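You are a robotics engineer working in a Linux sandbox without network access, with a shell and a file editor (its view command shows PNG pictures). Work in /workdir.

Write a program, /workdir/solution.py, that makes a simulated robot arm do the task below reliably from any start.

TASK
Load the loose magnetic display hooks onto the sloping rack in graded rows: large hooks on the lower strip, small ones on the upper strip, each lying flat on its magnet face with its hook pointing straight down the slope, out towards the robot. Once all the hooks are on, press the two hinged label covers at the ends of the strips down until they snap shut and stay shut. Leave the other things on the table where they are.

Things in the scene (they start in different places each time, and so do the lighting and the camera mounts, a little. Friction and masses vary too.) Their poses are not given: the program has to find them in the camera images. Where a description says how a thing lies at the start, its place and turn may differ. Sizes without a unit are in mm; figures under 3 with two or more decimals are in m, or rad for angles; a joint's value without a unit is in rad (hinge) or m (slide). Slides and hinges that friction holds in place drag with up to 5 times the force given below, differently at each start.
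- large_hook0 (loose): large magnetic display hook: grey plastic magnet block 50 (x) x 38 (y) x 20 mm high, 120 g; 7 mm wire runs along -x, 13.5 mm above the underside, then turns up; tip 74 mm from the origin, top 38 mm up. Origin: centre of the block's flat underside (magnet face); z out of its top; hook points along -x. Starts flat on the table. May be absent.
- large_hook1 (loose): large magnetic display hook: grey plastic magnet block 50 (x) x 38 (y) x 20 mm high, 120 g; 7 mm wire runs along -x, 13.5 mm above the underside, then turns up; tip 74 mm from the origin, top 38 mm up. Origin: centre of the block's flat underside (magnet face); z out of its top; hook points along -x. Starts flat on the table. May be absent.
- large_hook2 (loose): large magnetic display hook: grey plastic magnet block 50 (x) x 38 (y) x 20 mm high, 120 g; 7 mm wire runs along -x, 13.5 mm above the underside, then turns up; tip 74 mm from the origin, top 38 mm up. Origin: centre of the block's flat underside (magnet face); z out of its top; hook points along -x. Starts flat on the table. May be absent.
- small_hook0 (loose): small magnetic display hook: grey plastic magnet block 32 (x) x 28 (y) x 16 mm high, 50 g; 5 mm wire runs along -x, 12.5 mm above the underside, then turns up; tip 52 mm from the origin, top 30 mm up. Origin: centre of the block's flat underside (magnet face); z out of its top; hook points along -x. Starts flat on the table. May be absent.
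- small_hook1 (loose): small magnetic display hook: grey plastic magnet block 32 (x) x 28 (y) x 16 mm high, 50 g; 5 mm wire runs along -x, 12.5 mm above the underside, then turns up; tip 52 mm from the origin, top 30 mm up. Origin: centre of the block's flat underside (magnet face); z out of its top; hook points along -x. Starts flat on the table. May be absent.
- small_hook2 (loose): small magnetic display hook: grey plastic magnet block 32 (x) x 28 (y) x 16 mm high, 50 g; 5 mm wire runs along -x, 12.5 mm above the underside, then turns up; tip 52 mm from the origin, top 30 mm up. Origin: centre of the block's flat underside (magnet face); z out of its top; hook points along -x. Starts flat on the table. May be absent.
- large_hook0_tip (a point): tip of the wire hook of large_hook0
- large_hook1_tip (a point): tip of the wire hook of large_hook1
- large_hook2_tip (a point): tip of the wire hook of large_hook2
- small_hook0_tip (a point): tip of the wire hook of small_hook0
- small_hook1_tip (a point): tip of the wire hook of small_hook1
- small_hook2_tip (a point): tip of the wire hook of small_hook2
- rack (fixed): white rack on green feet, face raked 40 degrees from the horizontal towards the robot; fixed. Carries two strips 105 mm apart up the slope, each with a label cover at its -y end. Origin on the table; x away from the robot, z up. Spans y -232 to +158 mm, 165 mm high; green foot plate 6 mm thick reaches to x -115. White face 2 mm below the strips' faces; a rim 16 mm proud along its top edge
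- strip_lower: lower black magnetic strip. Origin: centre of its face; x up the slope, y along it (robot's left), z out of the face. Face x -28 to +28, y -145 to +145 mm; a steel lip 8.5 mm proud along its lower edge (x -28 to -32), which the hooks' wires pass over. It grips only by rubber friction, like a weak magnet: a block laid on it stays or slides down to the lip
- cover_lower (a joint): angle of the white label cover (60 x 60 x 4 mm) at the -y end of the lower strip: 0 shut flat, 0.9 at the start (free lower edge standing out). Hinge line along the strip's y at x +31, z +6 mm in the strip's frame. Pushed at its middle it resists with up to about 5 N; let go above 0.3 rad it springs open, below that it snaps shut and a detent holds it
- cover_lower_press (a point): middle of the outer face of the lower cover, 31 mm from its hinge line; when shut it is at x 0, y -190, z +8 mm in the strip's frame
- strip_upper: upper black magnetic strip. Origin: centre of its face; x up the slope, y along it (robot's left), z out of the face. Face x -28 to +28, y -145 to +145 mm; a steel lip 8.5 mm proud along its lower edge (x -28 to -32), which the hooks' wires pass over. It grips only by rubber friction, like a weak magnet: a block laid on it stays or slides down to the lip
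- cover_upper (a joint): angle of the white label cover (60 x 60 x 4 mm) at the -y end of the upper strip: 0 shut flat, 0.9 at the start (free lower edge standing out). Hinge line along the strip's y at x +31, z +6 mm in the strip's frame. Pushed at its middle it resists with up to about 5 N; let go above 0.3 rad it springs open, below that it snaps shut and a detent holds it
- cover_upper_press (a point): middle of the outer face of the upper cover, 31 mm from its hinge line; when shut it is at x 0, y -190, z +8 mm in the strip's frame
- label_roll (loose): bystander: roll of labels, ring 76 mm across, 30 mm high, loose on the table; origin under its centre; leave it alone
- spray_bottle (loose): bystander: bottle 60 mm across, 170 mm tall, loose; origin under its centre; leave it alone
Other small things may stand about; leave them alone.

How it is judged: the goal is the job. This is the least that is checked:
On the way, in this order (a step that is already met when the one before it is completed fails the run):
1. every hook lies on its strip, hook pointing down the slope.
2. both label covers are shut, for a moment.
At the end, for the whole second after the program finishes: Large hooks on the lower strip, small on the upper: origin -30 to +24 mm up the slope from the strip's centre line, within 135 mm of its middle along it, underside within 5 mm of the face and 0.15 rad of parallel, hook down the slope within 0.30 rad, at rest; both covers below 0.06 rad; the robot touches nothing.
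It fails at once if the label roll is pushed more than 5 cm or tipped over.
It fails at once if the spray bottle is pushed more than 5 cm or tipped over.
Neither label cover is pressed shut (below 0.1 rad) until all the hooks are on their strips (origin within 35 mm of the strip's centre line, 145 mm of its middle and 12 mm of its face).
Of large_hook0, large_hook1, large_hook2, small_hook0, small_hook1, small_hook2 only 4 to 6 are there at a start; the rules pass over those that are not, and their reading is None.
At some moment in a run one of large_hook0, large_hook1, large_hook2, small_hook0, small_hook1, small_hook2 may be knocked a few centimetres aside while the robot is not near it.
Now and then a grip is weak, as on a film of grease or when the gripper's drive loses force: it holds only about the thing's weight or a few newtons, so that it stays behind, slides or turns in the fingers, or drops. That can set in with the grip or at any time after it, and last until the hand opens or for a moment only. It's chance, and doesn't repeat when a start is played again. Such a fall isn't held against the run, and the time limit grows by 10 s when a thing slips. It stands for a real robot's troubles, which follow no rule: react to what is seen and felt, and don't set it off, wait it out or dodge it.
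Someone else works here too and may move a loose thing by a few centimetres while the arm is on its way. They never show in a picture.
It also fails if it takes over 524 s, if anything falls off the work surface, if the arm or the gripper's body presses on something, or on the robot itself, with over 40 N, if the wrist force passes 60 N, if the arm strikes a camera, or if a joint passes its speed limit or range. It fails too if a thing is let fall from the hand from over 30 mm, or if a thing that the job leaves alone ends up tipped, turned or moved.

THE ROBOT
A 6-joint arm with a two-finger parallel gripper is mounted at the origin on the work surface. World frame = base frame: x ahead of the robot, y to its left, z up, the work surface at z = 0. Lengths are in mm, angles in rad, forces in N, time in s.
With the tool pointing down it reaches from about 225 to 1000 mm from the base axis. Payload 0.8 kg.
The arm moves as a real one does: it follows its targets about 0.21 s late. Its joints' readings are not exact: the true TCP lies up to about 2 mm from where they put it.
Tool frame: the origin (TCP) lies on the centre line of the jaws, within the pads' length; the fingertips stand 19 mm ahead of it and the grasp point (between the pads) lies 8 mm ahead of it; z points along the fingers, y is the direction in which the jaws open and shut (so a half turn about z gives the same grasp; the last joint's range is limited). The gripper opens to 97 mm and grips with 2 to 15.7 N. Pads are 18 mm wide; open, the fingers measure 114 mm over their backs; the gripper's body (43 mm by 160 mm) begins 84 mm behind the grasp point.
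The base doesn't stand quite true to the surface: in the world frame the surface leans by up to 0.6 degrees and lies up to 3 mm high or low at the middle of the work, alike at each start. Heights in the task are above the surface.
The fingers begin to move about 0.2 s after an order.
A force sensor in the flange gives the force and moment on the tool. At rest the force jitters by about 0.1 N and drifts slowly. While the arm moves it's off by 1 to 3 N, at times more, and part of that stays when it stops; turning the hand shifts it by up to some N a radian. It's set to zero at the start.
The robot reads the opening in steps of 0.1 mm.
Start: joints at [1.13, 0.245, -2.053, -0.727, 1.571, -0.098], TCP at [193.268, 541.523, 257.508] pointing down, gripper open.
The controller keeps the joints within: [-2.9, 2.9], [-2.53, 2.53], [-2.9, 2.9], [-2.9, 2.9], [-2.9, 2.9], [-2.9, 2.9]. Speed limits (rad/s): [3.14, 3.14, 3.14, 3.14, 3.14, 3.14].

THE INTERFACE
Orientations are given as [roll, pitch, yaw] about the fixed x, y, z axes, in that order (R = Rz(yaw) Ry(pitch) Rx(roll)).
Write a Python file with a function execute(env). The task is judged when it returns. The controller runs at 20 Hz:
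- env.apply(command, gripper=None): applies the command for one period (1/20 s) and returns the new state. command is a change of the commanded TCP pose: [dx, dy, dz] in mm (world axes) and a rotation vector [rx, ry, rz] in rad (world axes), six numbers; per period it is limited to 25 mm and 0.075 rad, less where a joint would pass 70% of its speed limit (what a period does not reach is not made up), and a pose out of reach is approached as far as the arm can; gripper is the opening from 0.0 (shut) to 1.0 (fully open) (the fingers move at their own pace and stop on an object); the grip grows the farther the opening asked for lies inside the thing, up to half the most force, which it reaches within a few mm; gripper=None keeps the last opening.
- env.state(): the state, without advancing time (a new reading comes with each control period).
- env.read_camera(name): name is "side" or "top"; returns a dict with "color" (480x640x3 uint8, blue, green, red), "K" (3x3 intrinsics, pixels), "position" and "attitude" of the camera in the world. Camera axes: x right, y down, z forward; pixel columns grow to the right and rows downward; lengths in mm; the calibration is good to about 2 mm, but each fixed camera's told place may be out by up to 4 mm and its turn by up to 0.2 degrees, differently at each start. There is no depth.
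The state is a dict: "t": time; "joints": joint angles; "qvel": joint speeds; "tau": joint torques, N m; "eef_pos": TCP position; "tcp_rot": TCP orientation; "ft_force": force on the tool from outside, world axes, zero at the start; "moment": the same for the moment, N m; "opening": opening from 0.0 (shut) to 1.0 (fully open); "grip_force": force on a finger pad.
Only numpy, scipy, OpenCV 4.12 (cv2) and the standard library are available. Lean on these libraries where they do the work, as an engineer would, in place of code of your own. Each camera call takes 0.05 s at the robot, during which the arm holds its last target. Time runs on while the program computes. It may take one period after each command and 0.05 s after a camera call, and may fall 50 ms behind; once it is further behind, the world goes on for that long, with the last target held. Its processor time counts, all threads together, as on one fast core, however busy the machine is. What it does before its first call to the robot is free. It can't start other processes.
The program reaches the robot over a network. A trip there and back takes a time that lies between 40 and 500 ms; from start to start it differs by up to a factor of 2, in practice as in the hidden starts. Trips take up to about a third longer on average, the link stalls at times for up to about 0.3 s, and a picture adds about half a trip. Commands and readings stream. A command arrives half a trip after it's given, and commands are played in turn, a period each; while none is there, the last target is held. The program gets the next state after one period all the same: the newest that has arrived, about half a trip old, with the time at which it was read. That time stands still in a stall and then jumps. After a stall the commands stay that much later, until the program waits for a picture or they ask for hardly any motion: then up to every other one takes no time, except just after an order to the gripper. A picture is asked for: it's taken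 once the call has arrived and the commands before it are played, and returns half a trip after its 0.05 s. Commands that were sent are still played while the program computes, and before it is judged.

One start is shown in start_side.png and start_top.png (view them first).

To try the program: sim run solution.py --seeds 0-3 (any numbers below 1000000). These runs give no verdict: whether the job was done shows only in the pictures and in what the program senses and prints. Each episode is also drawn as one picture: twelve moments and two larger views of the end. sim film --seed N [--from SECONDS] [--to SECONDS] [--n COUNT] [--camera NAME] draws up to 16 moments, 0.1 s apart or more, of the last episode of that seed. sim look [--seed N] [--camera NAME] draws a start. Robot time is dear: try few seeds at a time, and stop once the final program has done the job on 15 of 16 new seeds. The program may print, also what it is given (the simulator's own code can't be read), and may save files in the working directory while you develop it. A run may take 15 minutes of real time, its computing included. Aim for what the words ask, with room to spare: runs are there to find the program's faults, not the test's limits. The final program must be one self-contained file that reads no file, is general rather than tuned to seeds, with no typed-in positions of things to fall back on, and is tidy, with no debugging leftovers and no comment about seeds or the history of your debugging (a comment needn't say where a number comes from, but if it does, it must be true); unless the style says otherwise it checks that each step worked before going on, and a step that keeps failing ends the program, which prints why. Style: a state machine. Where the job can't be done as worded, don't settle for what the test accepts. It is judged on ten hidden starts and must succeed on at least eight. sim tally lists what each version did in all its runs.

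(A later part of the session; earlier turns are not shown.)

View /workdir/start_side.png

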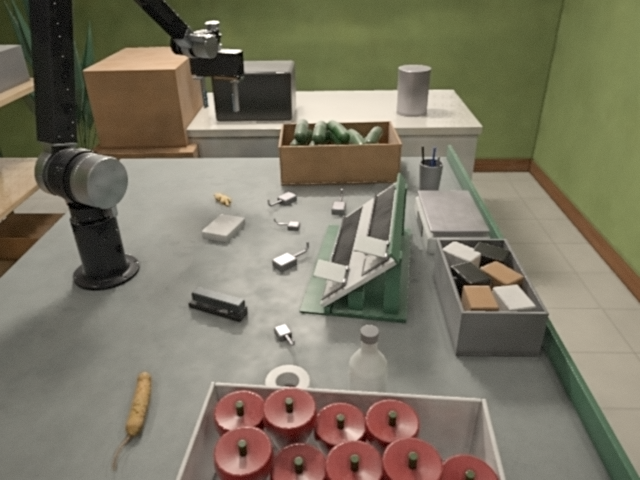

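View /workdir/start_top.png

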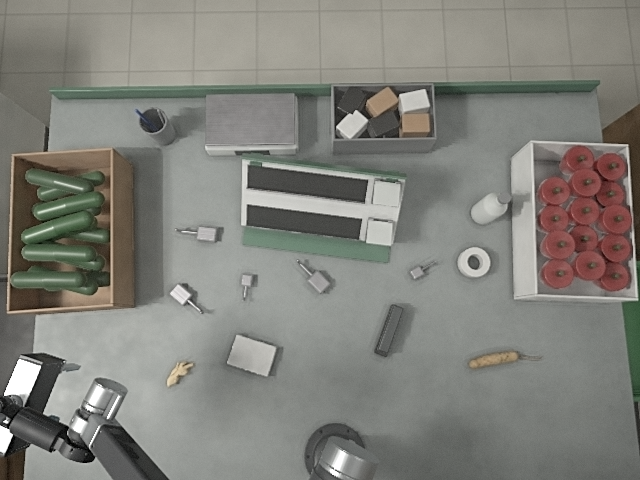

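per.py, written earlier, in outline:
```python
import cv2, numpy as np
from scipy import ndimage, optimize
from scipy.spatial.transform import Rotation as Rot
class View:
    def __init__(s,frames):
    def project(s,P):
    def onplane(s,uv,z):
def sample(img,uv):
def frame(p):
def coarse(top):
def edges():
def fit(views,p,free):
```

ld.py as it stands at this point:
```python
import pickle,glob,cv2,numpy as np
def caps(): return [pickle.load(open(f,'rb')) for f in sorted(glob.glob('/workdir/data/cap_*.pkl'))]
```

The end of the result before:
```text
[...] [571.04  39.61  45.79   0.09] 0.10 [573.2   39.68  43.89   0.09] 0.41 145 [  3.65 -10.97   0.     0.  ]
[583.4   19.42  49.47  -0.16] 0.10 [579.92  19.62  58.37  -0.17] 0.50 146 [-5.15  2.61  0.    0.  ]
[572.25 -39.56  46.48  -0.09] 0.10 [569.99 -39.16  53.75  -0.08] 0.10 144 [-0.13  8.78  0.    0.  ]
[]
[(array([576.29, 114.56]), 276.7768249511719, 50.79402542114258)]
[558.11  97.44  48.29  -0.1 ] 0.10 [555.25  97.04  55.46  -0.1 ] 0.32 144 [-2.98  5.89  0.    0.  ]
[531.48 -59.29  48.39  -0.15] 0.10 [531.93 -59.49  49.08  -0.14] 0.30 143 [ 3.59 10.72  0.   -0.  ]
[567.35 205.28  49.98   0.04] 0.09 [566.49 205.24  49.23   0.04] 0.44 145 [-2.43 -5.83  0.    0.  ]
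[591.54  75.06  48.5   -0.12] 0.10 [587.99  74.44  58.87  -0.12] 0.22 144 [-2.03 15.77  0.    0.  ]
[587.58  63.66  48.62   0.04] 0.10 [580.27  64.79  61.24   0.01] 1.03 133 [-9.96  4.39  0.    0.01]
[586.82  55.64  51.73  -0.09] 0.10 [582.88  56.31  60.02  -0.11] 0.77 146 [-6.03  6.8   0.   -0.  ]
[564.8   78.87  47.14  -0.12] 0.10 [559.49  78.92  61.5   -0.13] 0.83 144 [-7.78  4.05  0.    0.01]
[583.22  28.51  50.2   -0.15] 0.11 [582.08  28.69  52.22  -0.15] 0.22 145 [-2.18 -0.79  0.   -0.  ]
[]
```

```bash
cd /workdir; cat > hk.py <<'E'
from per import *
from collections import namedtuple
import time
Kind=namedtuple('Kind','name length width height wire_z tip top')
KINDS=[Kind('large',50,38,20,13.5,74,38),Kind('small',32,28,16,12.5,52,30)]
RES=2.0
def plan(v,img,z,x0,x1,y0,y1):
    X,Y=np.meshgrid(np.arange(x0,x1,RES),np.arange(y0,y1,RES))
    uv=v.project(np.dstack([X,Y,np.full_like(X,z)])).astype(np.float32)
    return cv2.remap(img,uv,None,cv2.INTER_CUBIC,borderMode=cv2.BORDER_REPLICATE)
def kern(pts,wts,ang,R=20):
    c,s=np.cos(ang),np.sin(ang); q=pts@np.array([[c,s],[-s,c]])/RES+R
    K=np.zeros((2*R+1,2*R+1),np.float32); i=np.floor(q).astype(int); f=q-i
    for a in (0,1):
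        for b in (0,1):
            np.add.at(K,(i[:,1]+b,i[:,0]+a),wts*abs(1-a-f[:,0])*abs(1-b-f[:,1]))
    return K
def sides(k):
    u=np.linspace(-.8,.8,10); a,b=k.length/2-1,k.width/2-1; o=np.ones(10)
    P=np.array([np.c_[a*o,b*u],np.c_[-a*o,b*u],np.c_[a*u,b*o],np.c_[a*u,-b*o]])
    N=np.array([[1,0],[-1,0],[0,1],[0,-1.]])[:,None]*o[:,None]
    return P,N
def candidates(v,box=(150,760,-560,560)):
    L=np.log(v.grey+10)
    im=plan(v,L,18,*box)
    out=[]
    for k in KINDS:
        P,N=sides(k); best=np.full(im.shape,-9,np.float32); arg=np.zeros(im.shape)
        for ang in np.arange(0,np.pi,np.pi/20):
            E=[cv2.filter2D(im,-1,kern(np.r_[p-2*n,p+2*n],np.r_[np.ones(10),-np.ones(10)]/10,ang)) for p,n in zip(P,N)]
            sc=sum(np.clip(e,-.3,.15) for e in E)/4+np.minimum.reduce(E)
            arg[sc>best]=ang; best=np.maximum(best,sc)
        pk=(best==ndimage.maximum_filter(best,9))&(best>.1)
        for r,c in zip(*np.nonzero(pk)): out.append((best[r,c],k,box[0]+c*RES,box[2]+r*RES,arg[r,c]))
    return sorted(out,key=lambda o:-o[0])
def world(p,P):
    c,s=np.cos(p[2]),np.sin(p[2])
    return P@np.array([[c,s,0],[-s,c,0],[0,0,1]])+[p[0],p[1],0]
def feats(v,L,k,p):
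    P,N=sides(k); z=np.full(P.shape[:2]+(1,),k.height)
    a=sample(L,v.project(world(p,np.dstack([P-2*N,z])))); b=sample(L,v.project(world(p,np.dstack([P+2*N,z]))))
    E=np.clip(a-b,-.4,.4).mean(1)
    g=np.linspace(-1,1,6); X,Y=np.meshgrid(g*(k.length/2-6),g*(k.width/2-6))
    I=sample(L,v.project(world(p,np.dstack([X,Y,X*0+k.height])))).std()
    X,Y=np.meshgrid(np.linspace(-k.length/2-6,-k.tip+10,10),np.arange(-6,6.1,1.5))
    W=sample(L,v.project(world(p,np.dstack([X,Y,X*0+k.wire_z]))))
    w=np.minimum(abs(np.diff(W,axis=0)).sum(0),1.5).mean()
    return E,I,w
def refine(v,L,k,p):
    def cost(q):
        E,I,w=feats(v,L,k,q*[1,1,.04]); return -E.mean()
    q=np.array(p)/[1,1,.04]
    r=optimize.minimize(cost,q,method='Nelder-Mead',options=dict(initial_simplex=np.r_[[q],q+1.5*np.eye(3)],xatol=.1,fatol=1e-3))
    p=r.x*[1,1,.04]
    F=[(feats(v,L,k,p+[0,0,a]),a) for a in (0,np.pi)]
    F.sort(key=lambda f:-f[0][2])
    return p+[0,0,F[0][1]],F[0][0],F[1][0][2]
if __name__=='__main__':
    from ld import caps
    np.set_printoptions(precision=2,suppress=True,linewidth=200)
    for i,c in enumerate(caps()):
        T=View(c['top'][:2]); t=time.time(); C=candidates(T); L=np.log(T.grey+10)
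        print(i,len(C),time.time()-t)
        for sc,k,*p in C:
            p,(E,I,w),w2=refine(T,L,k,p)
            if E.min()>0.03 and I<.15 and w>.12: print('  %.2f'%sc,k.name,p,E,'I %.3f w %.2f %.2f'%(I,w,w2))
E
python3 hk.py
```

```text
0 267 1.1818993091583252
  0.70 large [430.08 399.54   2.22] [0.38 0.36 0.4  0.4 ] I 0.031 w 1.39 0.12
  0.48 large [422.72  87.34   3.72] [0.39 0.28 0.35 0.34] I 0.027 w 1.25 0.10
  0.47 small [ 552.71 -300.52    0.32] [0.35 0.28 0.39 0.35] I 0.094 w 1.38 0.06
  0.42 large [ 382.88 -203.44    3.23] [0.38 0.2  0.34 0.36] I 0.056 w 1.49 0.05
  0.34 large [643.46  85.64   4.  ] [0.1  0.16 0.18 0.13] I 0.125 w 0.97 0.90
  0.34 large [650.31 136.73   3.96] [0.09 0.17 0.17 0.12] I 0.147 w 0.92 0.80
  0.34 large [625.82 -46.81   3.91] [0.12 0.16 0.15 0.11] I 0.135 w 0.89 0.71
  0.33 large [634.64  16.34   0.94] [0.15 0.08 0.12 0.2 ] I 0.130 w 1.06 1.05
  0.33 large [632.68  -1.55   4.04] [0.08 0.16 0.2  0.12] I 0.139 w 1.09 0.96
  0.33 large [618.34 -95.28   4.03] [0.1  0.1  0.19 0.13] I 0.109 w 1.03 0.74
  0.33 large [653.72 158.96   0.81] [0.14 0.11 0.13 0.18] I 0.130 w 0.76 0.16
  0.33 small [219.37 375.21   1.18] [0.34 0.35 0.22 0.09] I 0.105 w 0.23 0.05
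  0.33 large [646.38 106.25   3.98] [0.1  0.13 0.18 0.11] I 0.132 w 0.97 0.84
  0.33 large [648.87 125.98   5.14] [0.14 0.1  0.19 0.13] I 0.118 w 0.99 0.91
  0.33 large [630.25 -12.98   3.93] [0.11 0.13 0.19 0.11] I 0.117 w 0.89 0.72
  0.32 large [637.4   39.69   0.87] [0.13 0.09 0.11 0.18] I 0.117 w 0.92 0.90
  0.32 large [627.46 -30.27   4.01] [0.1  0.11 0.2  0.13] I 0.120 w 0.95 0.91
  0.32 large [639.38  55.     3.97] [0.11 0.14 0.2  0.12] I 0.111 w 0.96 0.83
  0.31 large [641.94  67.64   4.01] [0.09 0.13 0.18 0.11] I 0.149 w 1.06 0.89
  0.31 small [426.92 406.85   2.95] [0.27 0.11 0.12 0.22] I 0.015 w 0.44 0.24
  0.30 small [437.71 391.75   4.61] [0.4  0.1  0.3  0.13] I 0.118 w 0.59 0.21
  0.26 small [ 534.56 -360.71    2.03] [0.13 0.16 0.07 0.2 ] I 0.141 w 1.01 0.09
  0.25 small [ 514.91 -362.79    1.37] [0.22 0.15 0.14 0.06] I 0.097 w 1.22 0.09
  0.25 small [ 504.86 -368.87    1.66] [0.15 0.13 0.18 0.07] I 0.141 w 0.95 0.08
  0.20 large [ 611.07 -145.06    5.84] [0.14 0.11 0.07 0.06] I 0.075 w 1.27 0.73
  0.19 small [ 222.91 -376.72    5.41] [0.06 0.15 0.13 0.12] I 0.096 w 0.36 0.35
  0.18 small [ 260.   -147.87    3.64] [0.33 0.06 0.34 0.2 ] I 0.116 w 0.35 0.20
  0.18 small [ 374.64 -204.03    0.97] [0.06 0.18 0.14 0.06] I 0.034 w 0.30 0.22
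  0.18 small [ 492.53 -561.53    3.93] [0.05 0.07 0.06 0.36] I 0.083 w 0.72 0.40
  0.17 small [ 230.62 -412.51    5.41] [0.08 0.09 0.08 0.17] I 0.107 w 0.57 0.19
  0.17 small [429.84  91.35   6.02] [0.24 0.04 0.07 0.11] I 0.020 w 0.27 0.08
  0.17 small [ 229.3  -402.13    1.03] [0.04 0.17 0.17 0.1 ] I 0.099 w 0.39 0.15
  0.15 small [ 219.82 -356.27    1.45] [0.08 0.07 0.2  0.06] I 0.130 w 0.54 0.07
  0.14 small [ 581.98 -140.42    4.65] [0.07 0.4  0.06 0.03] I 0.136 w 0.21 0.14
  0.13 large [ 671.75 -110.82    2.35] [0.07 0.05 0.07 0.08] I 0.039 w 0.63 0.53
  0.12 large [673.93 -94.94   2.38] [0.11 0.07 0.08 0.04] I 0.029 w 0.64 0.60
  0.12 large [683.43 -26.26   2.41] [0.08 0.05 0.05 0.04] I 0.035 w 0.61 0.43
  0.12 large [691.61  34.28   2.23] [0.08 0.07 0.07 0.05] I 0.026 w 0.89 0.57
  0.12 small [497.51 113.01   2.12] [0.17 0.04 0.04 0.07] I 0.018 w 0.29 0.12
  0.11 small [ 518.96 -287.23    1.02] [0.05 0.05 0.04 0.17] I 0.051 w 0.36 0.06
  0.11 small [ 680.46 -123.91    0.35] [0.08 0.05 0.03 0.16] I 0.033 w 1.27 0.58
  0.11 large [675.02 -78.98   3.86] [0.08 0.06 0.04 0.08] I 0.030 w 0.74 0.67
  0.11 large [703.92 126.04   2.08] [0.05 0.05 0.06 0.06] I 0.025 w 0.85 0.73
  0.10 small [ 556.32 -336.62    5.11] [0.04 0.18 0.03 0.04] I 0.031 w 0.56 0.16
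  0.10 large [569.9  -78.77   4.97] [0.04 0.04 0.09 0.12] I 0.034 w 0.58 0.47
  0.10 large [581.32   8.28   4.97] [0.04 0.04 0.09 0.12] I 0.026 w 0.79 0.41
  0.10 large [ 475.21 -213.11    5.5 ] [0.04 0.15 0.05 0.03] I 0.062 w 0.12 0.07
1 256 1.1721279621124268
  0.32 large [ 348.37 -315.96    1.22] [0.36 0.31 0.33 0.12] I 0.071 w 1.17 0.03
  0.32 large [644.8  192.43   2.19] [0.12 0.13 0.11 0.11] I 0.129 w 0.65 0.06
  0.31 large [644.31  76.72   0.99] [0.13 0.1  0.12 0.14] I 0.134 w 0.88 0.80
  0.31 large [645.25 199.46   0.91] [0.12 0.11 0.13 0.13] I 0.120 w 0.73 0.07
  0.30 large [643.83   0.57   5.36] [0.11 0.11 0.12 0.12] I 0.140 w 0.68 0.67
  0.30 large [643.69  23.26   2.2 ] [0.11 0.13 0.12 0.15] I 0.146 w 0.82 0.70
  0.30 large [645.08 180.12   2.2 ] [0.11 0.14 0.11 0.13] I 0.133 w 0.66 0.54
  0.30 large [643.91 -13.6    0.98] [0.12 0.1  0.12 0.12] I 0.138 w 0.83 0.77
  0.30 large [645.14 167.23   4.13] [0.09 0.13 0.16 0.12] I 0.130 w 1.04 0.87
  0.29 large [643.43 -62.62   4.05] [0.1  0.13 0.16 0.12] I 0.135 w 0.80 0.75
  0.29 large [643.43 -43.57   2.3 ] [0.11 0.13 0.11 0.15] I 0.142 w 1.00 0.56
  0.29 large [644.32 123.94   2.11] [0.08 0.14 0.13 0.17] I 0.122 w 0.98 0.98
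  0.28 large [644.4   36.77   4.02] [0.11 0.17 0.17 0.11] I 0.149 w 0.75 0.69
  0.28 large [449.96 -18.39   1.13] [0.31 0.32 0.31 0.07] I 0.049 w 1.14 0.04
  0.28 small [ 458.44 -263.91    3.76] [0.38 0.2  0.16 0.2 ] I 0.019 w 0.61 0.13
  0.26 small [ 466.99 -422.24    5.33] [0.16 0.11 0.13 0.12] I 0.098 w 0.53 0.04
  0.26 small [ 454.03 -415.13    5.14] [0.1  0.09 0.12 0.31] I 0.096 w 0.38 0.24
  0.26 small [ 589.13 -564.92    3.79] [0.03 0.39 0.04 0.12] I 0.107 w 0.65 0.18
  0.24 small [ 475.16 -360.95    2.11] [0.12 0.13 0.09 0.13] I 0.105 w 0.97 0.05
  0.23 small [ 482.77 -362.62    1.88] [0.14 0.12 0.07 0.12] I 0.126 w 0.99 0.04
  0.23 small [ 457.98 -363.38    1.32] [0.18 0.12 0.16 0.06] I 0.112 w 0.80 0.03
  0.22 small [ 757.42 -160.22    0.78] [0.12 0.17 0.1  0.1 ] I 0.149 w 0.80 0.10
  0.19 large [ 683.37 -410.09    5.9 ] [0.08 0.1  0.11 0.12] I 0.069 w 0.14 0.09
  0.19 small [391.18 230.23   3.4 ] [0.21 0.06 0.11 0.16] I 0.124 w 0.25 0.16
  0.18 small [407.09 221.39   1.57] [0.11 0.24 0.05 0.12] I 0.018 w 0.38 0.12
  0.17 small [ 445.96 -559.91    0.87] [0.4  0.06 0.06 0.06] I 0.126 w 0.55 0.45
  0.17 large [753.64 107.04   0.85] [0.07 0.11 0.11 0.05] I 0.149 w 0.72 0.51
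  0.16 large [746.01 162.61   4.72] [0.03 0.16 0.33 0.4 ] I 0.135 w 0.96 0.62
  0.15 large [ 596.51 -514.21    2.11] [0.04 0.12 0.06 0.16] I 0.057 w 0.37 0.22
  0.15 small [ 700.91 -417.62    4.86] [0.31 0.06 0.23 0.04] I 0.033 w 0.26 0.08
  0.15 large [697.32 -64.32   4.03] [0.1  0.08 0.1  0.08] I 0.063 w 0.95 0.54
  0.15 large [698.65   2.16   4.09] [0.04 0.1  0.11 0.06] I 0.064 w 1.01 0.77
  0.14 large [699.67  37.8    2.11] [0.05 0.16 0.05 0.1 ] I 0.084 w 0.98 0.92
  0.14 large [698.61  89.56   3.98] [0.08 0.12 0.1  0.05] I 0.082 w 0.85 0.62
  0.14 large [698.57  80.57   2.38] [0.07 0.11 0.05 0.07] I 0.081 w 0.74 0.56
  0.13 small [ 642.75 -151.25    0.57] [0.03 0.22 0.08 0.06] I 0.023 w 0.49 0.22
  0.13 small [ 752.21 -138.86    0.66] [0.11 0.28 0.12 0.06] I 0.125 w 0.63 0.10
  0.13 large [700.32 185.76   2.28] [0.06 0.14 0.03 0.09] I 0.069 w 0.80 0.48
  0.12 large [697.41 -35.3    4.04] [0.06 0.07 0.13 0.05] I 0.055 w 0.97 0.76
  0.12 large [698.69 118.61   2.37] [0.05 0.14 0.04 0.07] I 0.055 w 0.82 0.48
  0.11 large [699.58 172.48   2.26] [0.04 0.1  0.05 0.09] I 0.059 w 0.72 0.56
  0.11 small [598.83 -67.69   4.02] [0.14 0.06 0.12 0.03] I 0.031 w 1.03 0.73
  0.11 small [691.57   7.57   0.84] [0.05 0.06 0.07 0.05] I 0.037 w 0.90 0.20
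  0.10 small [ 490.7  -559.76    3.75] [0.11 0.03 0.04 0.27] I 0.085 w 0.84 0.36
2 227 1.1411361694335938
  0.42 large [ 406.63 -374.96    4.52] [0.27 0.29 0.37 0.22] I 0.023 w 1.25 0.04
  0.40 small [312.9  313.     1.87] [0.28 0.24 0.33 0.31] I 0.065 w 1.34 0.04
  0.39 small [450.99 -32.51   0.8 ] [0.34 0.23 0.3  0.32] I 0.029 w 1.30 0.05
  0.39 large [508.31 308.82   0.9 ] [0.23 0.26 0.34 0.36] I 0.020 w 0.87 0.05
  0.38 small [436.78 127.93   5.48] [0.32 0.33 0.19 0.29] I 0.020 w 0.56 0.04
  0.35 large [617.56 150.6    4.15] [0.11 0.13 0.14 0.11] I 0.051 w 1.22 0.74
  0.35 large [618.74 127.18   4.16] [0.12 0.1  0.09 0.12] I 0.069 w 0.93 0.74
  0.34 large [615.79 165.65   2.26] [0.1  0.09 0.12 0.14] I 0.048 w 1.07 0.55
  0.34 large [617.7  140.56   5.38] [0.09 0.1  0.13 0.13] I 0.049 w 1.21 0.97
  0.34 large [615.48 173.58   1.02] [0.12 0.11 0.11 0.13] I 0.044 w 0.81 0.33
  0.34 large [634.57 -50.64   4.07] [0.11 0.15 0.11 0.11] I 0.115 w 0.87 0.62
  0.34 large [623.44  77.59   4.11] [0.12 0.14 0.09 0.12] I 0.107 w 0.85 0.66
  0.34 large [627.98  27.9    4.11] [0.13 0.13 0.11 0.11] I 0.074 w 0.88 0.65
  0.34 large [637.88 -81.22   5.39] [0.12 0.09 0.17 0.11] I 0.079 w 0.86 0.51
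  0.34 large [620.87 109.62   2.35] [0.12 0.08 0.11 0.13] I 0.073 w 0.90 0.69
  0.34 large [622.46  89.95   2.25] [0.1  0.09 0.12 0.14] I 0.082 w 0.98 0.90
  0.33 large [628.61  10.59   2.43] [0.12 0.12 0.08 0.1 ] I 0.140 w 0.82 0.45
  0.33 large [636.76 -75.16   0.96] [0.14 0.12 0.11 0.13] I 0.148 w 0.91 0.71
  0.33 large [625.81  51.14   4.13] [0.12 0.12 0.11 0.11] I 0.073 w 0.90 0.67
  0.33 large [622.15  98.12   4.16] [0.1  0.12 0.13 0.11] I 0.056 w 1.03 0.79
  0.33 large [631.66 -10.16   2.34] [0.11 0.1  0.11 0.12] I 0.084 w 0.77 0.71
  0.33 large [630.19   1.3    4.11] [0.12 0.14 0.09 0.11] I 0.086 w 0.77 0.67
  0.32 large [632.3  -24.26   4.12] [0.12 0.13 0.12 0.11] I 0.080 w 0.87 0.66
  0.32 large [633.9  -39.55   2.37] [0.12 0.13 0.12 0.14] I 0.109 w 0.87 0.60
  0.32 large [636.11 -66.35   2.33] [0.12 0.12 0.11 0.14] I 0.109 w 1.21 0.71
  0.24 small [ 519.82 -421.15    0.2 ] [0.26 0.1  0.11 0.09] I 0.124 w 0.58 0.05
  0.22 small [ 482.93 -377.87    2.51] [0.22 0.15 0.05 0.14] I 0.127 w 1.07 0.05
  0.21 small [ 537.83 -545.56    3.63] [0.11 0.14 0.09 0.12] I 0.141 w 0.86 0.11
  0.20 large [673.54 125.68   3.89] [0.17 0.1  0.07 0.09] I 0.031 w 0.66 0.59
  0.18 small [499.44 300.1    4.78] [0.28 0.1  0.05 0.22] I 0.072 w 0.46 0.15
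  0.18 small [ 409.02 -369.87    2.18] [0.13 0.08 0.05 0.17] I 0.013 w 0.34 0.27
  0.17 small [ 223.12 -434.01    4.21] [0.14 0.06 0.17 0.07] I 0.099 w 0.31 0.14
  0.17 small [ 407.06 -383.46    5.34] [0.15 0.09 0.06 0.1 ] I 0.009 w 0.48 0.15
  0.15 small [513.82 318.34   0.08] [0.11 0.11 0.11 0.03] I 0.021 w 0.34 0.09
  0.15 small [ 549.26 -548.09    5.76] [0.04 0.25 0.11 0.16] I 0.143 w 0.33 0.18
  0.14 large [675.42  99.49   3.84] [0.15 0.08 0.04 0.06] I 0.065 w 0.60 0.49
  0.13 small [ 208.74 -349.8     2.45] [0.07 0.06 0.07 0.08] I 0.123 w 0.35 0.05
  0.13 large [686.85 -21.65   5.53] [0.06 0.09 0.05 0.07] I 0.021 w 0.84 0.72
  0.13 small [744.84 169.72   4.8 ] [0.05 0.07 0.29 0.05] I 0.072 w 0.29 0.17
  0.12 large [679.96  56.     5.53] [0.06 0.09 0.05 0.07] I 0.028 w 0.87 0.67
  0.12 large [684.66  -3.34   3.74] [0.17 0.09 0.03 0.05] I 0.026 w 0.52 0.35
  0.12 small [ 620.95 -551.71    3.77] [0.17 0.05 0.09 0.17] I 0.102 w 0.52 0.05
  0.12 large [573.37  66.27   5.14] [0.04 0.03 0.08 0.12] I 0.025 w 0.67 0.18
  0.11 large [690.21 -58.23   4.  ] [0.09 0.07 0.03 0.07] I 0.027 w 0.73 0.71
  0.11 large [571.53  81.64   5.17] [0.04 0.05 0.08 0.12] I 0.025 w 0.70 0.27
3 183 1.1406636238098145
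  0.42 small [428.14 -55.64   4.5 ] [0.33 0.28 0.29 0.25] I 0.016 w 0.99 0.07
  0.40 large [435.04  58.4    4.25] [0.35 0.19 0.37 0.33] I 0.026 w 1.44 0.05
  0.38 small [440.69 255.14   2.69] [0.28 0.19 0.35 0.2 ] I 0.031 w 0.58 0.04
  0.32 small [ 383.04 -265.49    5.  ] [0.36 0.38 0.28 0.12] I 0.048 w 0.75 0.06
  0.32 large [661.09 153.9    3.66] [0.12 0.2  0.09 0.14] I 0.134 w 0.39 0.23
  0.32 large [631.05 -41.01   2.03] [0.1  0.14 0.12 0.16] I 0.124 w 0.84 0.72
  0.31 large [645.33  42.37   2.21] [0.13 0.12 0.09 0.08] I 0.144 w 0.61 0.42
  0.31 large [656.04 115.17   2.06] [0.1  0.14 0.1  0.12] I 0.089 w 0.97 0.90
  0.31 large [ 619.71 -110.48    2.11] [0.09 0.15 0.11 0.15] I 0.118 w 0.75 0.61
  0.31 large [642.08  27.21   2.03] [0.1  0.13 0.11 0.15] I 0.094 w 1.02 0.68
  0.30 large [455.03 363.27   3.29] [0.36 0.17 0.39 0.25] I 0.064 w 0.73 0.04
  0.30 large [622.8  -92.97   2.15] [0.1  0.15 0.11 0.14] I 0.119 w 1.23 0.54
  0.30 large [639.5   10.92   2.06] [0.09 0.12 0.1  0.12] I 0.127 w 0.92 0.68
  0.30 large [628.55 -57.68   1.99] [0.08 0.15 0.11 0.17] I 0.134 w 0.86 0.80
  0.29 large [647.31  61.45   2.1 ] [0.08 0.14 0.1  0.13] I 0.111 w 0.79 0.62
  0.29 small [217.57 370.67   5.9 ] [0.14 0.19 0.2  0.16] I 0.135 w 0.57 0.10
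  0.26 large [646.58 297.7    6.06] [0.3  0.4  0.11 0.4 ] I 0.139 w 0.66 0.07
  0.24 small [ 511.94 -441.      1.36] [0.06 0.18 0.1  0.24] I 0.086 w 0.33 0.20
  0.23 small [ 487.3  -444.44    4.06] [0.4  0.07 0.09 0.07] I 0.111 w 0.92 0.46
  0.21 small [ 522.46 -424.38    5.29] [0.14 0.13 0.16 0.05] I 0.140 w 0.29 0.19
  0.19 small [ 485.25 -389.48    2.6 ] [0.08 0.1  0.08 0.12] I 0.058 w 0.45 0.07
  0.18 small [ 462.48 -404.12    1.92] [0.07 0.12 0.11 0.07] I 0.139 w 0.71 0.04
  0.16 small [439.82  69.41   0.39] [0.25 0.05 0.16 0.06] I 0.038 w 0.33 0.14
  0.16 small [ 592.23 -556.77    5.34] [0.05 0.09 0.21 0.04] I 0.078 w 0.43 0.33
  0.15 large [ 750.88 -519.42    2.28] [0.06 0.08 0.06 0.27] I 0.047 w 0.42 0.22
  0.13 small [ 608.48 -557.23    1.77] [0.06 0.13 0.05 0.05] I 0.137 w 0.67 0.06
  0.13 large [ 658.25 -392.08    4.79] [0.07 0.04 0.08 0.1 ] I 0.057 w 0.13 0.11
  0.12 small [ 484.35 -555.65    3.73] [0.22 0.07 0.18 0.04] I 0.092 w 0.57 0.08
  0.12 small [ 228.41 -439.84    4.15] [0.13 0.05 0.13 0.04] I 0.098 w 0.20 0.12
  0.11 large [599.73  89.11   5.04] [0.04 0.06 0.06 0.12] I 0.025 w 1.11 0.65
  0.11 large [683.49 -60.09   2.31] [0.12 0.05 0.04 0.06] I 0.023 w 0.62 0.58
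  0.11 small [ 223.51 -374.04    1.1 ] [0.04 0.06 0.08 0.07] I 0.121 w 0.24 0.10
  0.10 small [ 423.59 -545.81    5.49] [0.04 0.26 0.1  0.03] I 0.106 w 0.62 0.16
  0.10 small [ 717.8  -528.77    2.45] [0.03 0.07 0.07 0.06] I 0.046 w 0.76 0.12
4 227 1.1596369743347168
  0.34 large [638.99  85.91   2.13] [0.12 0.14 0.12 0.16] I 0.138 w 0.97 0.16
  0.34 small [ 343.52 -239.09    3.96] [0.3  0.2  0.29 0.21] I 0.019 w 0.65 0.06
  0.33 large [365.56 233.64   3.09] [0.1  0.33 0.38 0.37] I 0.043 w 1.09 0.04
  0.33 large [634.66  36.74   4.  ] [0.11 0.14 0.17 0.12] I 0.141 w 1.05 0.74
  0.33 large [625.84 -64.02   3.99] [0.11 0.16 0.15 0.12] I 0.142 w 1.11 0.73
  0.33 large [637.33  61.01   4.01] [0.11 0.16 0.17 0.12] I 0.132 w 1.10 0.80
  0.32 large [631.32  -6.66   4.  ] [0.11 0.17 0.18 0.12] I 0.149 w 0.96 0.82
  0.31 small [606.2  329.87   1.09] [0.13 0.28 0.34 0.26] I 0.134 w 1.27 0.05
  0.29 large [ 611.79 -193.42    3.92] [0.13 0.13 0.13 0.16] I 0.070 w 0.92 0.15
  0.27 large [418.98  26.86   0.87] [0.07 0.29 0.26 0.32] I 0.036 w 1.19 0.04
  0.25 small [ 511.37 -417.6     3.73] [0.23 0.07 0.13 0.13] I 0.132 w 0.36 0.08
  0.24 large [ 613.84 -205.48    5.35] [0.11 0.13 0.1  0.11] I 0.023 w 0.61 0.21
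  0.23 small [377.08 233.93   5.47] [0.34 0.07 0.19 0.12] I 0.077 w 0.39 0.20
  0.23 small [ 511.72 -358.8     1.14] [0.25 0.12 0.1  0.08] I 0.068 w 1.10 0.08
  0.22 large [514.85 218.65   1.86] [0.25 0.33 0.22 0.13] I 0.039 w 0.87 0.03
  0.22 small [ 545.02 -557.65    4.11] [0.1  0.17 0.04 0.23] I 0.101 w 0.41 0.09
  0.21 small [360.07 235.32   0.84] [0.11 0.23 0.14 0.08] I 0.021 w 0.25 0.18
  0.16 large [ 617.34 -221.24    4.24] [0.05 0.16 0.11 0.15] I 0.029 w 1.27 0.59
  0.15 large [ 681.71 -410.87    4.89] [0.13 0.06 0.05 0.14] I 0.062 w 0.18 0.16
< truncated lines 195-455 >
... 0.06 0.04 0.06] I 0.029 w 0.83 0.73
  0.11 large [705.   114.51   5.24] [0.05 0.07 0.05 0.06] I 0.045 w 0.81 0.79
  0.11 large [691.32  -2.22   2.23] [0.06 0.04 0.06 0.08] I 0.041 w 0.73 0.69
  0.11 large [689.16 -11.62   3.77] [0.07 0.1  0.06 0.06] I 0.033 w 0.67 0.61
  0.11 large [706.85 130.     3.82] [0.1  0.04 0.05 0.07] I 0.028 w 0.69 0.65
  0.11 large [685.44 -41.27   0.75] [0.05 0.07 0.08 0.04] I 0.033 w 0.74 0.72
  0.10 small [ 210.73 -357.81    2.43] [0.04 0.11 0.04 0.08] I 0.116 w 0.35 0.08
  0.10 large [692.29  11.63   0.77] [0.04 0.09 0.06 0.05] I 0.035 w 0.89 0.75
  0.10 small [ 222.46 -402.43    5.53] [0.04 0.05 0.07 0.1 ] I 0.100 w 0.19 0.18
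11 197 1.2215576171875
  0.49 large [349.59 347.67   3.83] [0.37 0.32 0.39 0.36] I 0.065 w 1.26 0.06
  0.40 large [ 459.49 -188.45    6.14] [0.34 0.2  0.22 0.37] I 0.026 w 1.14 0.03
  0.39 small [ 498.42 -316.14    5.61] [0.34 0.24 0.21 0.31] I 0.016 w 0.72 0.09
  0.37 large [463.8  123.63   4.82] [0.4  0.33 0.2  0.23] I 0.027 w 0.87 0.06
  0.36 small [590.53 401.63   1.67] [0.23 0.21 0.34 0.19] I 0.064 w 1.08 0.04
  0.35 small [449.08 -15.01   3.92] [0.36 0.16 0.36 0.37] I 0.054 w 1.33 0.06
  0.31 large [645.85  26.59   4.14] [0.11 0.11 0.15 0.12] I 0.072 w 0.85 0.75
  0.31 large [649.69 -65.5    4.17] [0.09 0.11 0.16 0.12] I 0.074 w 0.95 0.19
  0.30 large [637.58 209.3    0.8 ] [0.17 0.11 0.11 0.11] I 0.131 w 0.33 0.22
  0.30 large [639.04 188.22   1.01] [0.11 0.1  0.12 0.14] I 0.067 w 0.76 0.57
  0.30 large [649.3  -53.82   4.15] [0.1  0.12 0.16 0.12] I 0.081 w 0.93 0.55
  0.30 large [646.45  15.59   2.45] [0.13 0.16 0.09 0.12] I 0.142 w 0.57 0.37
  0.30 large [641.29 147.17   2.26] [0.1  0.14 0.11 0.14] I 0.079 w 0.85 0.73
  0.30 large [647.82 -15.56   2.29] [0.11 0.15 0.12 0.13] I 0.098 w 0.78 0.66
  0.30 large [648.75 -34.39   0.93] [0.15 0.11 0.11 0.13] I 0.113 w 0.98 0.76
  0.29 large [643.7   79.83   4.09] [0.12 0.15 0.14 0.11] I 0.118 w 0.88 0.69
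  0.29 small [ 475.55 -429.43    2.63] [0.04 0.11 0.37 0.19] I 0.048 w 0.39 0.29
  0.29 large [643.    97.54   2.25] [0.1  0.13 0.12 0.16] I 0.117 w 0.82 0.69
  0.29 large [641.98 124.05   4.08] [0.11 0.12 0.12 0.11] I 0.090 w 0.88 0.64
  0.25 small [358.1  355.79   6.27] [0.32 0.1  0.2  0.12] I 0.084 w 0.48 0.14
  0.23 small [ 456.13 -378.36    1.61] [0.14 0.11 0.14 0.08] I 0.110 w 0.81 0.04
  0.23 small [343.61 344.88   3.07] [0.29 0.1  0.24 0.09] I 0.036 w 0.52 0.13
  0.22 small [ 471.34 -371.1     1.13] [0.2  0.12 0.1  0.08] I 0.084 w 0.97 0.08
  0.20 small [ 613.3  -555.57   -0.11] [0.05 0.04 0.16 0.13] I 0.092 w 0.52 0.47
  0.17 small [462.32 136.89   1.  ] [0.19 0.06 0.15 0.07] I 0.051 w 0.33 0.08
  0.17 small [ 449.12 -187.4     3.67] [0.32 0.05 0.09 0.13] I 0.057 w 0.27 0.21
  0.16 small [ 452.48 -552.77    5.5 ] [0.1  0.04 0.27 0.04] I 0.071 w 0.75 0.40
  0.14 small [ 628.72 -559.02    3.85] [0.15 0.04 0.18 0.17] I 0.137 w 0.82 0.09
  0.14 small [ 229.61 -440.17    4.11] [0.15 0.06 0.12 0.04] I 0.100 w 0.21 0.10
  0.13 small [ 225.13 -409.8     4.67] [0.07 0.04 0.22 0.04] I 0.087 w 0.33 0.30
  0.12 large [695.55 155.68   3.96] [0.06 0.07 0.05 0.05] I 0.023 w 0.74 0.61
  0.12 small [ 223.99 -372.57    1.01] [0.04 0.1  0.1  0.06] I 0.116 w 0.23 0.10
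  0.10 large [702.74 -32.14   2.27] [0.07 0.05 0.06 0.04] I 0.027 w 0.76 0.74
12 190 1.1907708644866943
  0.50 large [482.   414.09   3.42] [0.38 0.36 0.4  0.4 ] I 0.025 w 1.38 0.04
  0.44 large [ 441.69 -115.55    4.12] [0.37 0.27 0.29 0.25] I 0.016 w 1.05 0.06
  0.36 large [417.98 112.94   4.07] [0.36 0.35 0.23 0.29] I 0.034 w 1.23 0.08
  0.33 small [435.06  21.63   3.44] [0.28 0.13 0.36 0.36] I 0.041 w 1.46 0.05
  0.30 small [494.16 419.09   5.8 ] [0.33 0.11 0.27 0.12] I 0.141 w 0.48 0.10
  0.28 large [632.83 -52.43   0.9 ] [0.13 0.1  0.13 0.16] I 0.091 w 0.89 0.75
  0.28 large [641.82  35.47   0.86] [0.1  0.1  0.11 0.13] I 0.114 w 0.64 0.57
  0.27 large [647.8  101.3    0.88] [0.1  0.1  0.11 0.15] I 0.131 w 0.77 0.67
  0.27 large [639.59  27.07   1.99] [0.1  0.11 0.14 0.15] I 0.067 w 0.94 0.90
  0.27 large [635.88 -29.51   4.01] [0.1  0.11 0.12 0.11] I 0.143 w 0.72 0.71
  0.27 large [635.54 -20.26   4.07] [0.09 0.13 0.18 0.13] I 0.101 w 0.85 0.76
  0.27 large [638.83   3.87   4.  ] [0.1  0.1  0.13 0.12] I 0.135 w 0.71 0.68
  0.27 large [651.17 157.37   4.02] [0.09 0.11 0.15 0.09] I 0.111 w 0.82 0.66
  0.27 large [647.49 111.73   0.94] [0.1  0.1  0.13 0.18] I 0.095 w 0.83 0.73
  0.27 large [649.66 125.44   5.26] [0.12 0.11 0.14 0.11] I 0.136 w 0.65 0.52
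  0.26 large [654.02 170.04   4.  ] [0.1  0.09 0.12 0.12] I 0.121 w 0.86 0.67
  0.25 large [654.13 187.81   0.88] [0.12 0.09 0.1  0.14] I 0.108 w 0.64 0.19
  0.22 small [413.43 106.74   1.87] [0.11 0.24 0.23 0.08] I 0.031 w 0.25 0.17
  0.22 small [425.05 122.08   0.29] [0.33 0.06 0.21 0.13] I 0.044 w 0.40 0.09
  0.20 small [ 448.25 -106.13    0.27] [0.3  0.08 0.16 0.06] I 0.061 w 0.35 0.11
  0.20 small [ 591.07 -559.35    5.56] [0.06 0.08 0.36 0.04] I 0.038 w 0.68 0.23
  0.17 small [ 514.34 -364.32    1.6 ] [0.08 0.11 0.1  0.06] I 0.118 w 0.71 0.04
  0.17 small [ 531.84 -358.7     0.97] [0.11 0.08 0.09 0.08] I 0.094 w 0.46 0.04
  0.16 small [ 547.1  -362.02    2.11] [0.1  0.07 0.07 0.17] I 0.128 w 0.37 0.07
  0.15 small [521.06 441.18   1.11] [0.07 0.15 0.05 0.07] I 0.067 w 0.99 0.10
  0.14 small [535.94 443.29   1.05] [0.07 0.12 0.04 0.23] I 0.097 w 0.52 0.11
  0.14 small [ 551.36 -558.4     4.23] [0.03 0.08 0.04 0.23] I 0.105 w 0.24 0.09
  0.14 small [482.55 -97.86   5.16] [0.04 0.14 0.05 0.15] I 0.031 w 0.37 0.28
  0.14 small [ 227.66 -441.1     5.35] [0.14 0.05 0.06 0.11] I 0.098 w 0.31 0.06
  0.12 small [ 752.05 -147.81    0.61] [0.11 0.16 0.05 0.05] I 0.100 w 0.27 0.07
  0.11 small [755.55 -99.95   1.07] [0.04 0.03 0.11 0.08] I 0.130 w 0.44 0.23
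  0.11 small [ 481.16 -123.93    5.4 ] [0.04 0.09 0.07 0.05] I 0.027 w 0.68 0.17
  0.10 large [481.42 -75.2    1.24] [0.04 0.09 0.04 0.09] I 0.137 w 0.55 0.18
13 256 1.1800451278686523
  0.48 small [ 677.92 -460.98    1.85] [0.21 0.3  0.26 0.33] I 0.035 w 0.15 0.10
  0.47 large [ 427.22 -223.82    5.72] [0.37 0.19 0.38 0.37] I 0.049 w 1.40 0.03
  0.43 large [442.32 165.82   2.46] [0.35 0.27 0.31 0.34] I 0.017 w 1.23 0.10
  0.36 small [217.37 374.04   0.08] [0.22 0.39 0.15 0.2 ] I 0.149 w 0.16 0.04
  0.32 large [609.48  -3.89   0.91] [0.13 0.11 0.14 0.19] I 0.118 w 0.89 0.85
  0.32 large [614.41  38.9    4.05] [0.1  0.13 0.18 0.14] I 0.126 w 0.95 0.88
  0.32 large [631.93 185.18   4.01] [0.11 0.14 0.22 0.12] I 0.139 w 1.08 0.84
  0.31 large [621.73 101.89   0.92] [0.12 0.1  0.14 0.19] I 0.104 w 0.90 0.81
  0.31 large [611.97   9.28   5.22] [0.13 0.1  0.17 0.12] I 0.149 w 0.81 0.75
  0.30 large [434.9   68.28   1.64] [0.4  0.39 0.25 0.16] I 0.060 w 0.73 0.06
  0.30 large [612.56  17.13   5.17] [0.12 0.1  0.13 0.13] I 0.112 w 0.88 0.84
  0.27 large [605.49 -46.83   0.81] [0.11 0.09 0.09 0.19] I 0.121 w 0.84 0.64
  0.25 small [ 473.08 -410.81    5.09] [0.13 0.11 0.15 0.34] I 0.140 w 0.75 0.57
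  0.20 small [ 641.77 -448.93    2.36] [0.08 0.21 0.39 0.08] I 0.090 w 1.31 0.42
  0.20 small [517.09 114.63   1.96] [0.09 0.07 0.08 0.21] I 0.069 w 0.65 0.24
  0.19 small [434.3   75.72   2.54] [0.24 0.07 0.09 0.17] I 0.013 w 0.24 0.23
  0.19 small [436.24  57.37   5.46] [0.21 0.08 0.07 0.2 ] I 0.059 w 0.51 0.08
  0.19 small [633.51 226.29   2.13] [0.16 0.07 0.09 0.11] I 0.017 w 0.56 0.13
  0.18 small [624.52 148.07   0.65] [0.1  0.1  0.06 0.07] I 0.009 w 0.83 0.82
  0.16 small [582.97 -87.05   4.73] [0.1  0.2  0.1  0.03] I 0.134 w 1.50 1.03
  0.14 large [465.81 120.43   4.1 ] [0.09 0.4  0.05 0.04] I 0.070 w 0.28 0.23
14 251 1.1563801765441895
  0.45 large [419.21  69.52   3.24] [0.38 0.32 0.38 0.38] I 0.033 w 1.46 0.04
  0.41 large [426.59 253.2    2.95] [0.35 0.33 0.33 0.35] I 0.032 w 1.46 0.05
  0.37 large [527.23 327.5    2.15] [0.37 0.22 0.38 0.34] I 0.036 w 0.91 0.05
  0.31 small [213.96 368.43   5.86] [0.2  0.19 0.24 0.15] I 0.136 w 0.53 0.08
  0.28 large [650.94  94.75   5.22] [0.13 0.1  0.15 0.1 ] I 0.138 w 0.57 0.47
  0.28 small [ 726.97 -438.51    4.94] [0.07 0.33 0.12 0.31] I 0.036 w 0.33 0.21
  0.27 large [634.56  -7.72   2.23] [0.12 0.15 0.08 0.1 ] I 0.144 w 0.44 0.32
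  0.26 large [ 620.08 -106.5     2.22] [0.09 0.12 0.09 0.12] I 0.143 w 0.78 0.34
  0.26 large [648.82  81.92   0.8 ] [0.11 0.09 0.11 0.15] I 0.135 w 0.64 0.47
  0.26 large [652.71 112.14   0.83] [0.1  0.1  0.11 0.15] I 0.120 w 0.65 0.48
  0.26 large [657.99 146.09   2.02] [0.1  0.1  0.12 0.2 ] I 0.111 w 0.51 0.35
  0.25 large [656.18 133.46   0.85] [0.11 0.08 0.12 0.15] I 0.108 w 0.76 0.63
  0.22 small [431.23  71.29   5.61] [0.23 0.12 0.31 0.07] I 0.064 w 0.54 0.05
  0.21 small [438.1  251.69   0.44] [0.33 0.06 0.12 0.21] I 0.072 w 0.40 0.10
  0.21 small [417.17 256.1    3.69] [0.19 0.11 0.07 0.27] I 0.123 w 0.49 0.10
  0.21 small [534.39 318.06   6.05] [0.17 0.12 0.06 0.24] I 0.074 w 0.50 0.06
  0.20 small [521.84 337.79   3.09] [0.27 0.09 0.08 0.18] I 0.098 w 0.22 0.11
  0.20 small [409.54  68.29   5.42] [0.1  0.25 0.06 0.23] I 0.076 w 0.22 0.14
  0.18 small [ 430.07 -556.76    3.88] [0.06 0.09 0.11 0.2 ] I 0.053 w 0.19 0.16
  0.18 small [635.26  37.8    2.34] [0.18 0.05 0.12 0.04] I 0.013 w 0.39 0.30
  0.18 small [617.82 -75.7    2.22] [0.16 0.07 0.14 0.07] I 0.009 w 0.42 0.38
  0.17 small [ 520.44 -443.37    0.21] [0.04 0.06 0.1  0.4 ] I 0.140 w 0.51 0.25
  0.17 small [ 614.47 -543.35    1.32] [0.38 0.11 0.05 0.09] I 0.149 w 0.40 0.03
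  0.16 small [ 543.13 -424.73    5.16] [0.16 0.09 0.08 0.06] I 0.148 w 0.45 0.18
  0.16 large [ 732.1  -106.07    5.3 ] [0.06 0.08 0.12 0.09] I 0.143 w 0.41 0.21
  0.16 large [ 730.54 -120.8     5.42] [0.07 0.1  0.11 0.08] I 0.126 w 0.26 0.14
  0.16 small [625.44 -25.45   2.35] [0.2  0.07 0.13 0.04] I 0.015 w 0.42 0.28
  0.16 small [ 544.68 -413.64    5.59] [0.09 0.13 0.09 0.06] I 0.130 w 0.42 0.04
  0.16 small [623.08 -40.3    2.34] [0.19 0.05 0.13 0.04] I 0.020 w 0.42 0.23
  0.15 large [ 728.5  -181.04    0.78] [0.08 0.12 0.15 0.05] I 0.130 w 0.64 0.11
  0.15 large [ 728.65 -130.85    5.45] [0.08 0.09 0.06 0.09] I 0.132 w 0.22 0.16
  0.14 small [ 224.31 -410.33    1.1 ] [0.05 0.14 0.12 0.06] I 0.102 w 0.35 0.13
  0.14 small [547.49 174.43   0.75] [0.14 0.06 0.07 0.1 ] I 0.056 w 0.29 0.25
  0.14 small [647.47 123.09   0.78] [0.04 0.13 0.17 0.04] I 0.022 w 0.78 0.21
  0.13 small [627.49  -4.58   0.68] [0.03 0.16 0.15 0.04] I 0.025 w 0.42 0.21
  0.13 small [496.23  73.04   2.37] [0.14 0.08 0.04 0.05] I 0.112 w 0.17 0.10
  0.13 small [ 727.91 -187.19    0.81] [0.06 0.07 0.07 0.07] I 0.028 w 0.63 0.25
  0.13 large [ 723.13 -144.95    3.93] [0.09 0.07 0.05 0.09] I 0.120 w 0.22 0.14
  0.13 small [ 219.49 -372.77    1.16] [0.04 0.13 0.16 0.04] I 0.087 w 0.59 0.09
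  0.12 small [536.05  93.7    3.67] [0.07 0.14 0.07 0.04] I 0.103 w 0.39 0.23
  0.12 small [531.43  57.88   2.2 ] [0.04 0.12 0.05 0.09] I 0.044 w 0.42 0.30
  0.12 small [537.35 106.11   2.2 ] [0.04 0.17 0.06 0.07] I 0.052 w 0.38 0.16
  0.11 large [ 728.6  -218.48    0.65] [0.11 0.09 0.07 0.04] I 0.144 w 0.13 0.10
  0.11 small [534.41  74.28   2.47] [0.07 0.13 0.04 0.06] I 0.105 w 0.55 0.16
  0.10 small [ 727.9  -215.93    0.61] [0.09 0.06 0.05 0.03] I 0.024 w 0.40 0.18
15 382 1.188720703125
  0.49 large [436.56  -8.63   1.98] [0.36 0.34 0.37 0.32] I 0.043 w 1.32 0.09
  0.46 small [ 526.37 -306.37    2.97] [0.4  0.33 0.32 0.3 ] I 0.046 w 1.07 0.13
  0.45 large [535.25 429.06   1.79] [0.38 0.35 0.38 0.33] I 0.101 w 0.98 0.05
  0.40 small [460.53 208.95   4.16] [0.34 0.21 0.27 0.37] I 0.017 w 0.92 0.06
  0.37 large [ 368.52 -228.81    4.31] [0.29 0.17 0.37 0.4 ] I 0.030 w 1.46 0.05
  0.36 small [387.69 402.6    5.98] [0.16 0.35 0.27 0.29] I 0.041 w 0.99 0.04
  0.32 large [646.34 -92.48   2.34] [0.12 0.09 0.12 0.11] I 0.107 w 0.72 0.69
  0.31 large [644.82 -72.79   2.39] [0.12 0.11 0.12 0.14] I 0.129 w 1.22 0.60
  0.23 small [ 665.85 -542.68   -0.38] [0.19 0.05 0.22 0.32] I 0.089 w 0.71 0.15
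  0.21 small [442.96 -20.29   4.41] [0.34 0.07 0.18 0.11] I 0.060 w 0.31 0.17
  0.21 small [635.54 -38.46   5.54] [0.06 0.16 0.06 0.13] I 0.099 w 0.64 0.50
  0.20 small [ 373.37 -219.89    1.88] [0.37 0.05 0.11 0.23] I 0.080 w 0.34 0.21
  0.20 small [192.68 397.58   0.31] [0.09 0.34 0.07 0.14] I 0.150 w 0.13 0.07
  0.18 small [ 211.81 -356.39    2.37] [0.17 0.04 0.2  0.05] I 0.135 w 0.27 0.27
  0.18 small [629.76  40.67   5.51] [0.04 0.16 0.04 0.15] I 0.085 w 0.81 0.30
  0.18 small [ 461.41 -548.64    5.52] [0.31 0.06 0.12 0.2 ] I 0.078 w 0.86 0.12
  0.18 small [631.92   0.05   5.53] [0.06 0.15 0.05 0.16] I 0.081 w 0.71 0.33
  0.18 small [ 295.02 -264.67    4.84] [0.26 0.03 0.16 0.16] I 0.075 w 0.15 0.05
  0.17 small [623.19 129.76   0.93] [0.06 0.17 0.16 0.05] I 0.044 w 0.62 0.30
  0.17 small [618.65 176.82   5.5 ] [0.06 0.17 0.07 0.17] I 0.095 w 0.74 0.27
  0.17 small [ 224.42 -410.69    5.39] [0.05 0.09 0.09 0.2 ] I 0.104 w 0.80 0.18
  0.17 small [ 326.51 -226.53    3.62] [0.17 0.13 0.07 0.03] I 0.145 w 0.76 0.48
  0.16 large [700.23 -76.54   4.12] [0.11 0.14 0.09 0.07] I 0.095 w 1.01 0.61
  0.16 small [ 526.1  -552.      5.83] [0.32 0.07 0.07 0.08] I 0.100 w 0.98 0.13
  0.16 small [ 227.66 -432.53    1.  ] [0.07 0.11 0.24 0.06] I 0.111 w 0.28 0.12
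  0.15 small [ 538.25 -172.56    3.21] [0.15 0.24 0.04 0.11] I 0.017 w 0.12 0.03
  0.15 small [ 690.54 -456.93    2.08] [0.05 0.07 0.05 0.24] I 0.058 w 0.18 0.12
  0.14 large [694.55  -3.83   4.28] [0.03 0.12 0.16 0.06] I 0.071 w 0.90 0.82
  0.14 large [691.89  37.9    2.24] [0.07 0.08 0.07 0.1 ] I 0.079 w 1.12 0.81
  0.14 large [ 322.47 -197.71    5.21] [0.17 0.06 0.05 0.11] I 0.139 w 0.70 0.56
  0.13 small [737.59  14.23   5.92] [0.04 0.26 0.04 0.14] I 0.139 w 0.29 0.17
  0.13 large [687.83 105.9    4.13] [0.06 0.12 0.15 0.05] I 0.123 w 0.90 0.74
  0.13 large [683.76 161.74   2.13] [0.05 0.04 0.07 0.19] I 0.092 w 0.87 0.47
  0.13 large [693.13  26.82   1.12] [0.09 0.05 0.04 0.15] I 0.084 w 0.93 0.81
  0.13 large [590.19 -53.6    1.63] [0.05 0.07 0.31 0.04] I 0.045 w 0.31 0.19
  0.13 small [584.52 164.57   0.58] [0.08 0.05 0.08 0.06] I 0.041 w 0.73 0.51
  0.12 large [ 709.29 -455.57    0.71] [0.04 0.06 0.17 0.05] I 0.104 w 0.32 0.03
  0.12 large [686.99 -59.69   3.17] [0.24 0.23 0.04 0.04] I 0.145 w 0.25 0.08
  0.12 large [697.04 -45.42   0.98] [0.15 0.03 0.06 0.09] I 0.100 w 0.95 0.95
  0.12 small [690.73 106.08   2.16] [0.05 0.05 0.06 0.14] I 0.049 w 0.45 0.22
  0.12 large [690.72  53.23   3.2 ] [0.33 0.34 0.04 0.03] I 0.093 w 0.14 0.08
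  0.12 large [686.73 121.47   4.09] [0.04 0.09 0.07 0.04] I 0.093 w 1.02 0.82
  0.11 small [690.65 117.17   2.97] [0.07 0.22 0.06 0.04] I 0.050 w 0.45 0.33
  0.11 small [690.69  94.99   2.91] [0.05 0.13 0.04 0.08] I 0.055 w 0.50 0.41
  0.11 small [704.25 -11.06   4.12] [0.04 0.07 0.15 0.03] I 0.096 w 1.30 0.16
  0.10 small [703.37 -56.83   2.54] [0.03 0.11 0.05 0.06] I 0.064 w 0.88 0.56
  0.10 small [682.42  80.63   0.69] [0.06 0.08 0.06 0.04] I 0.042 w 0.61 0.47
```

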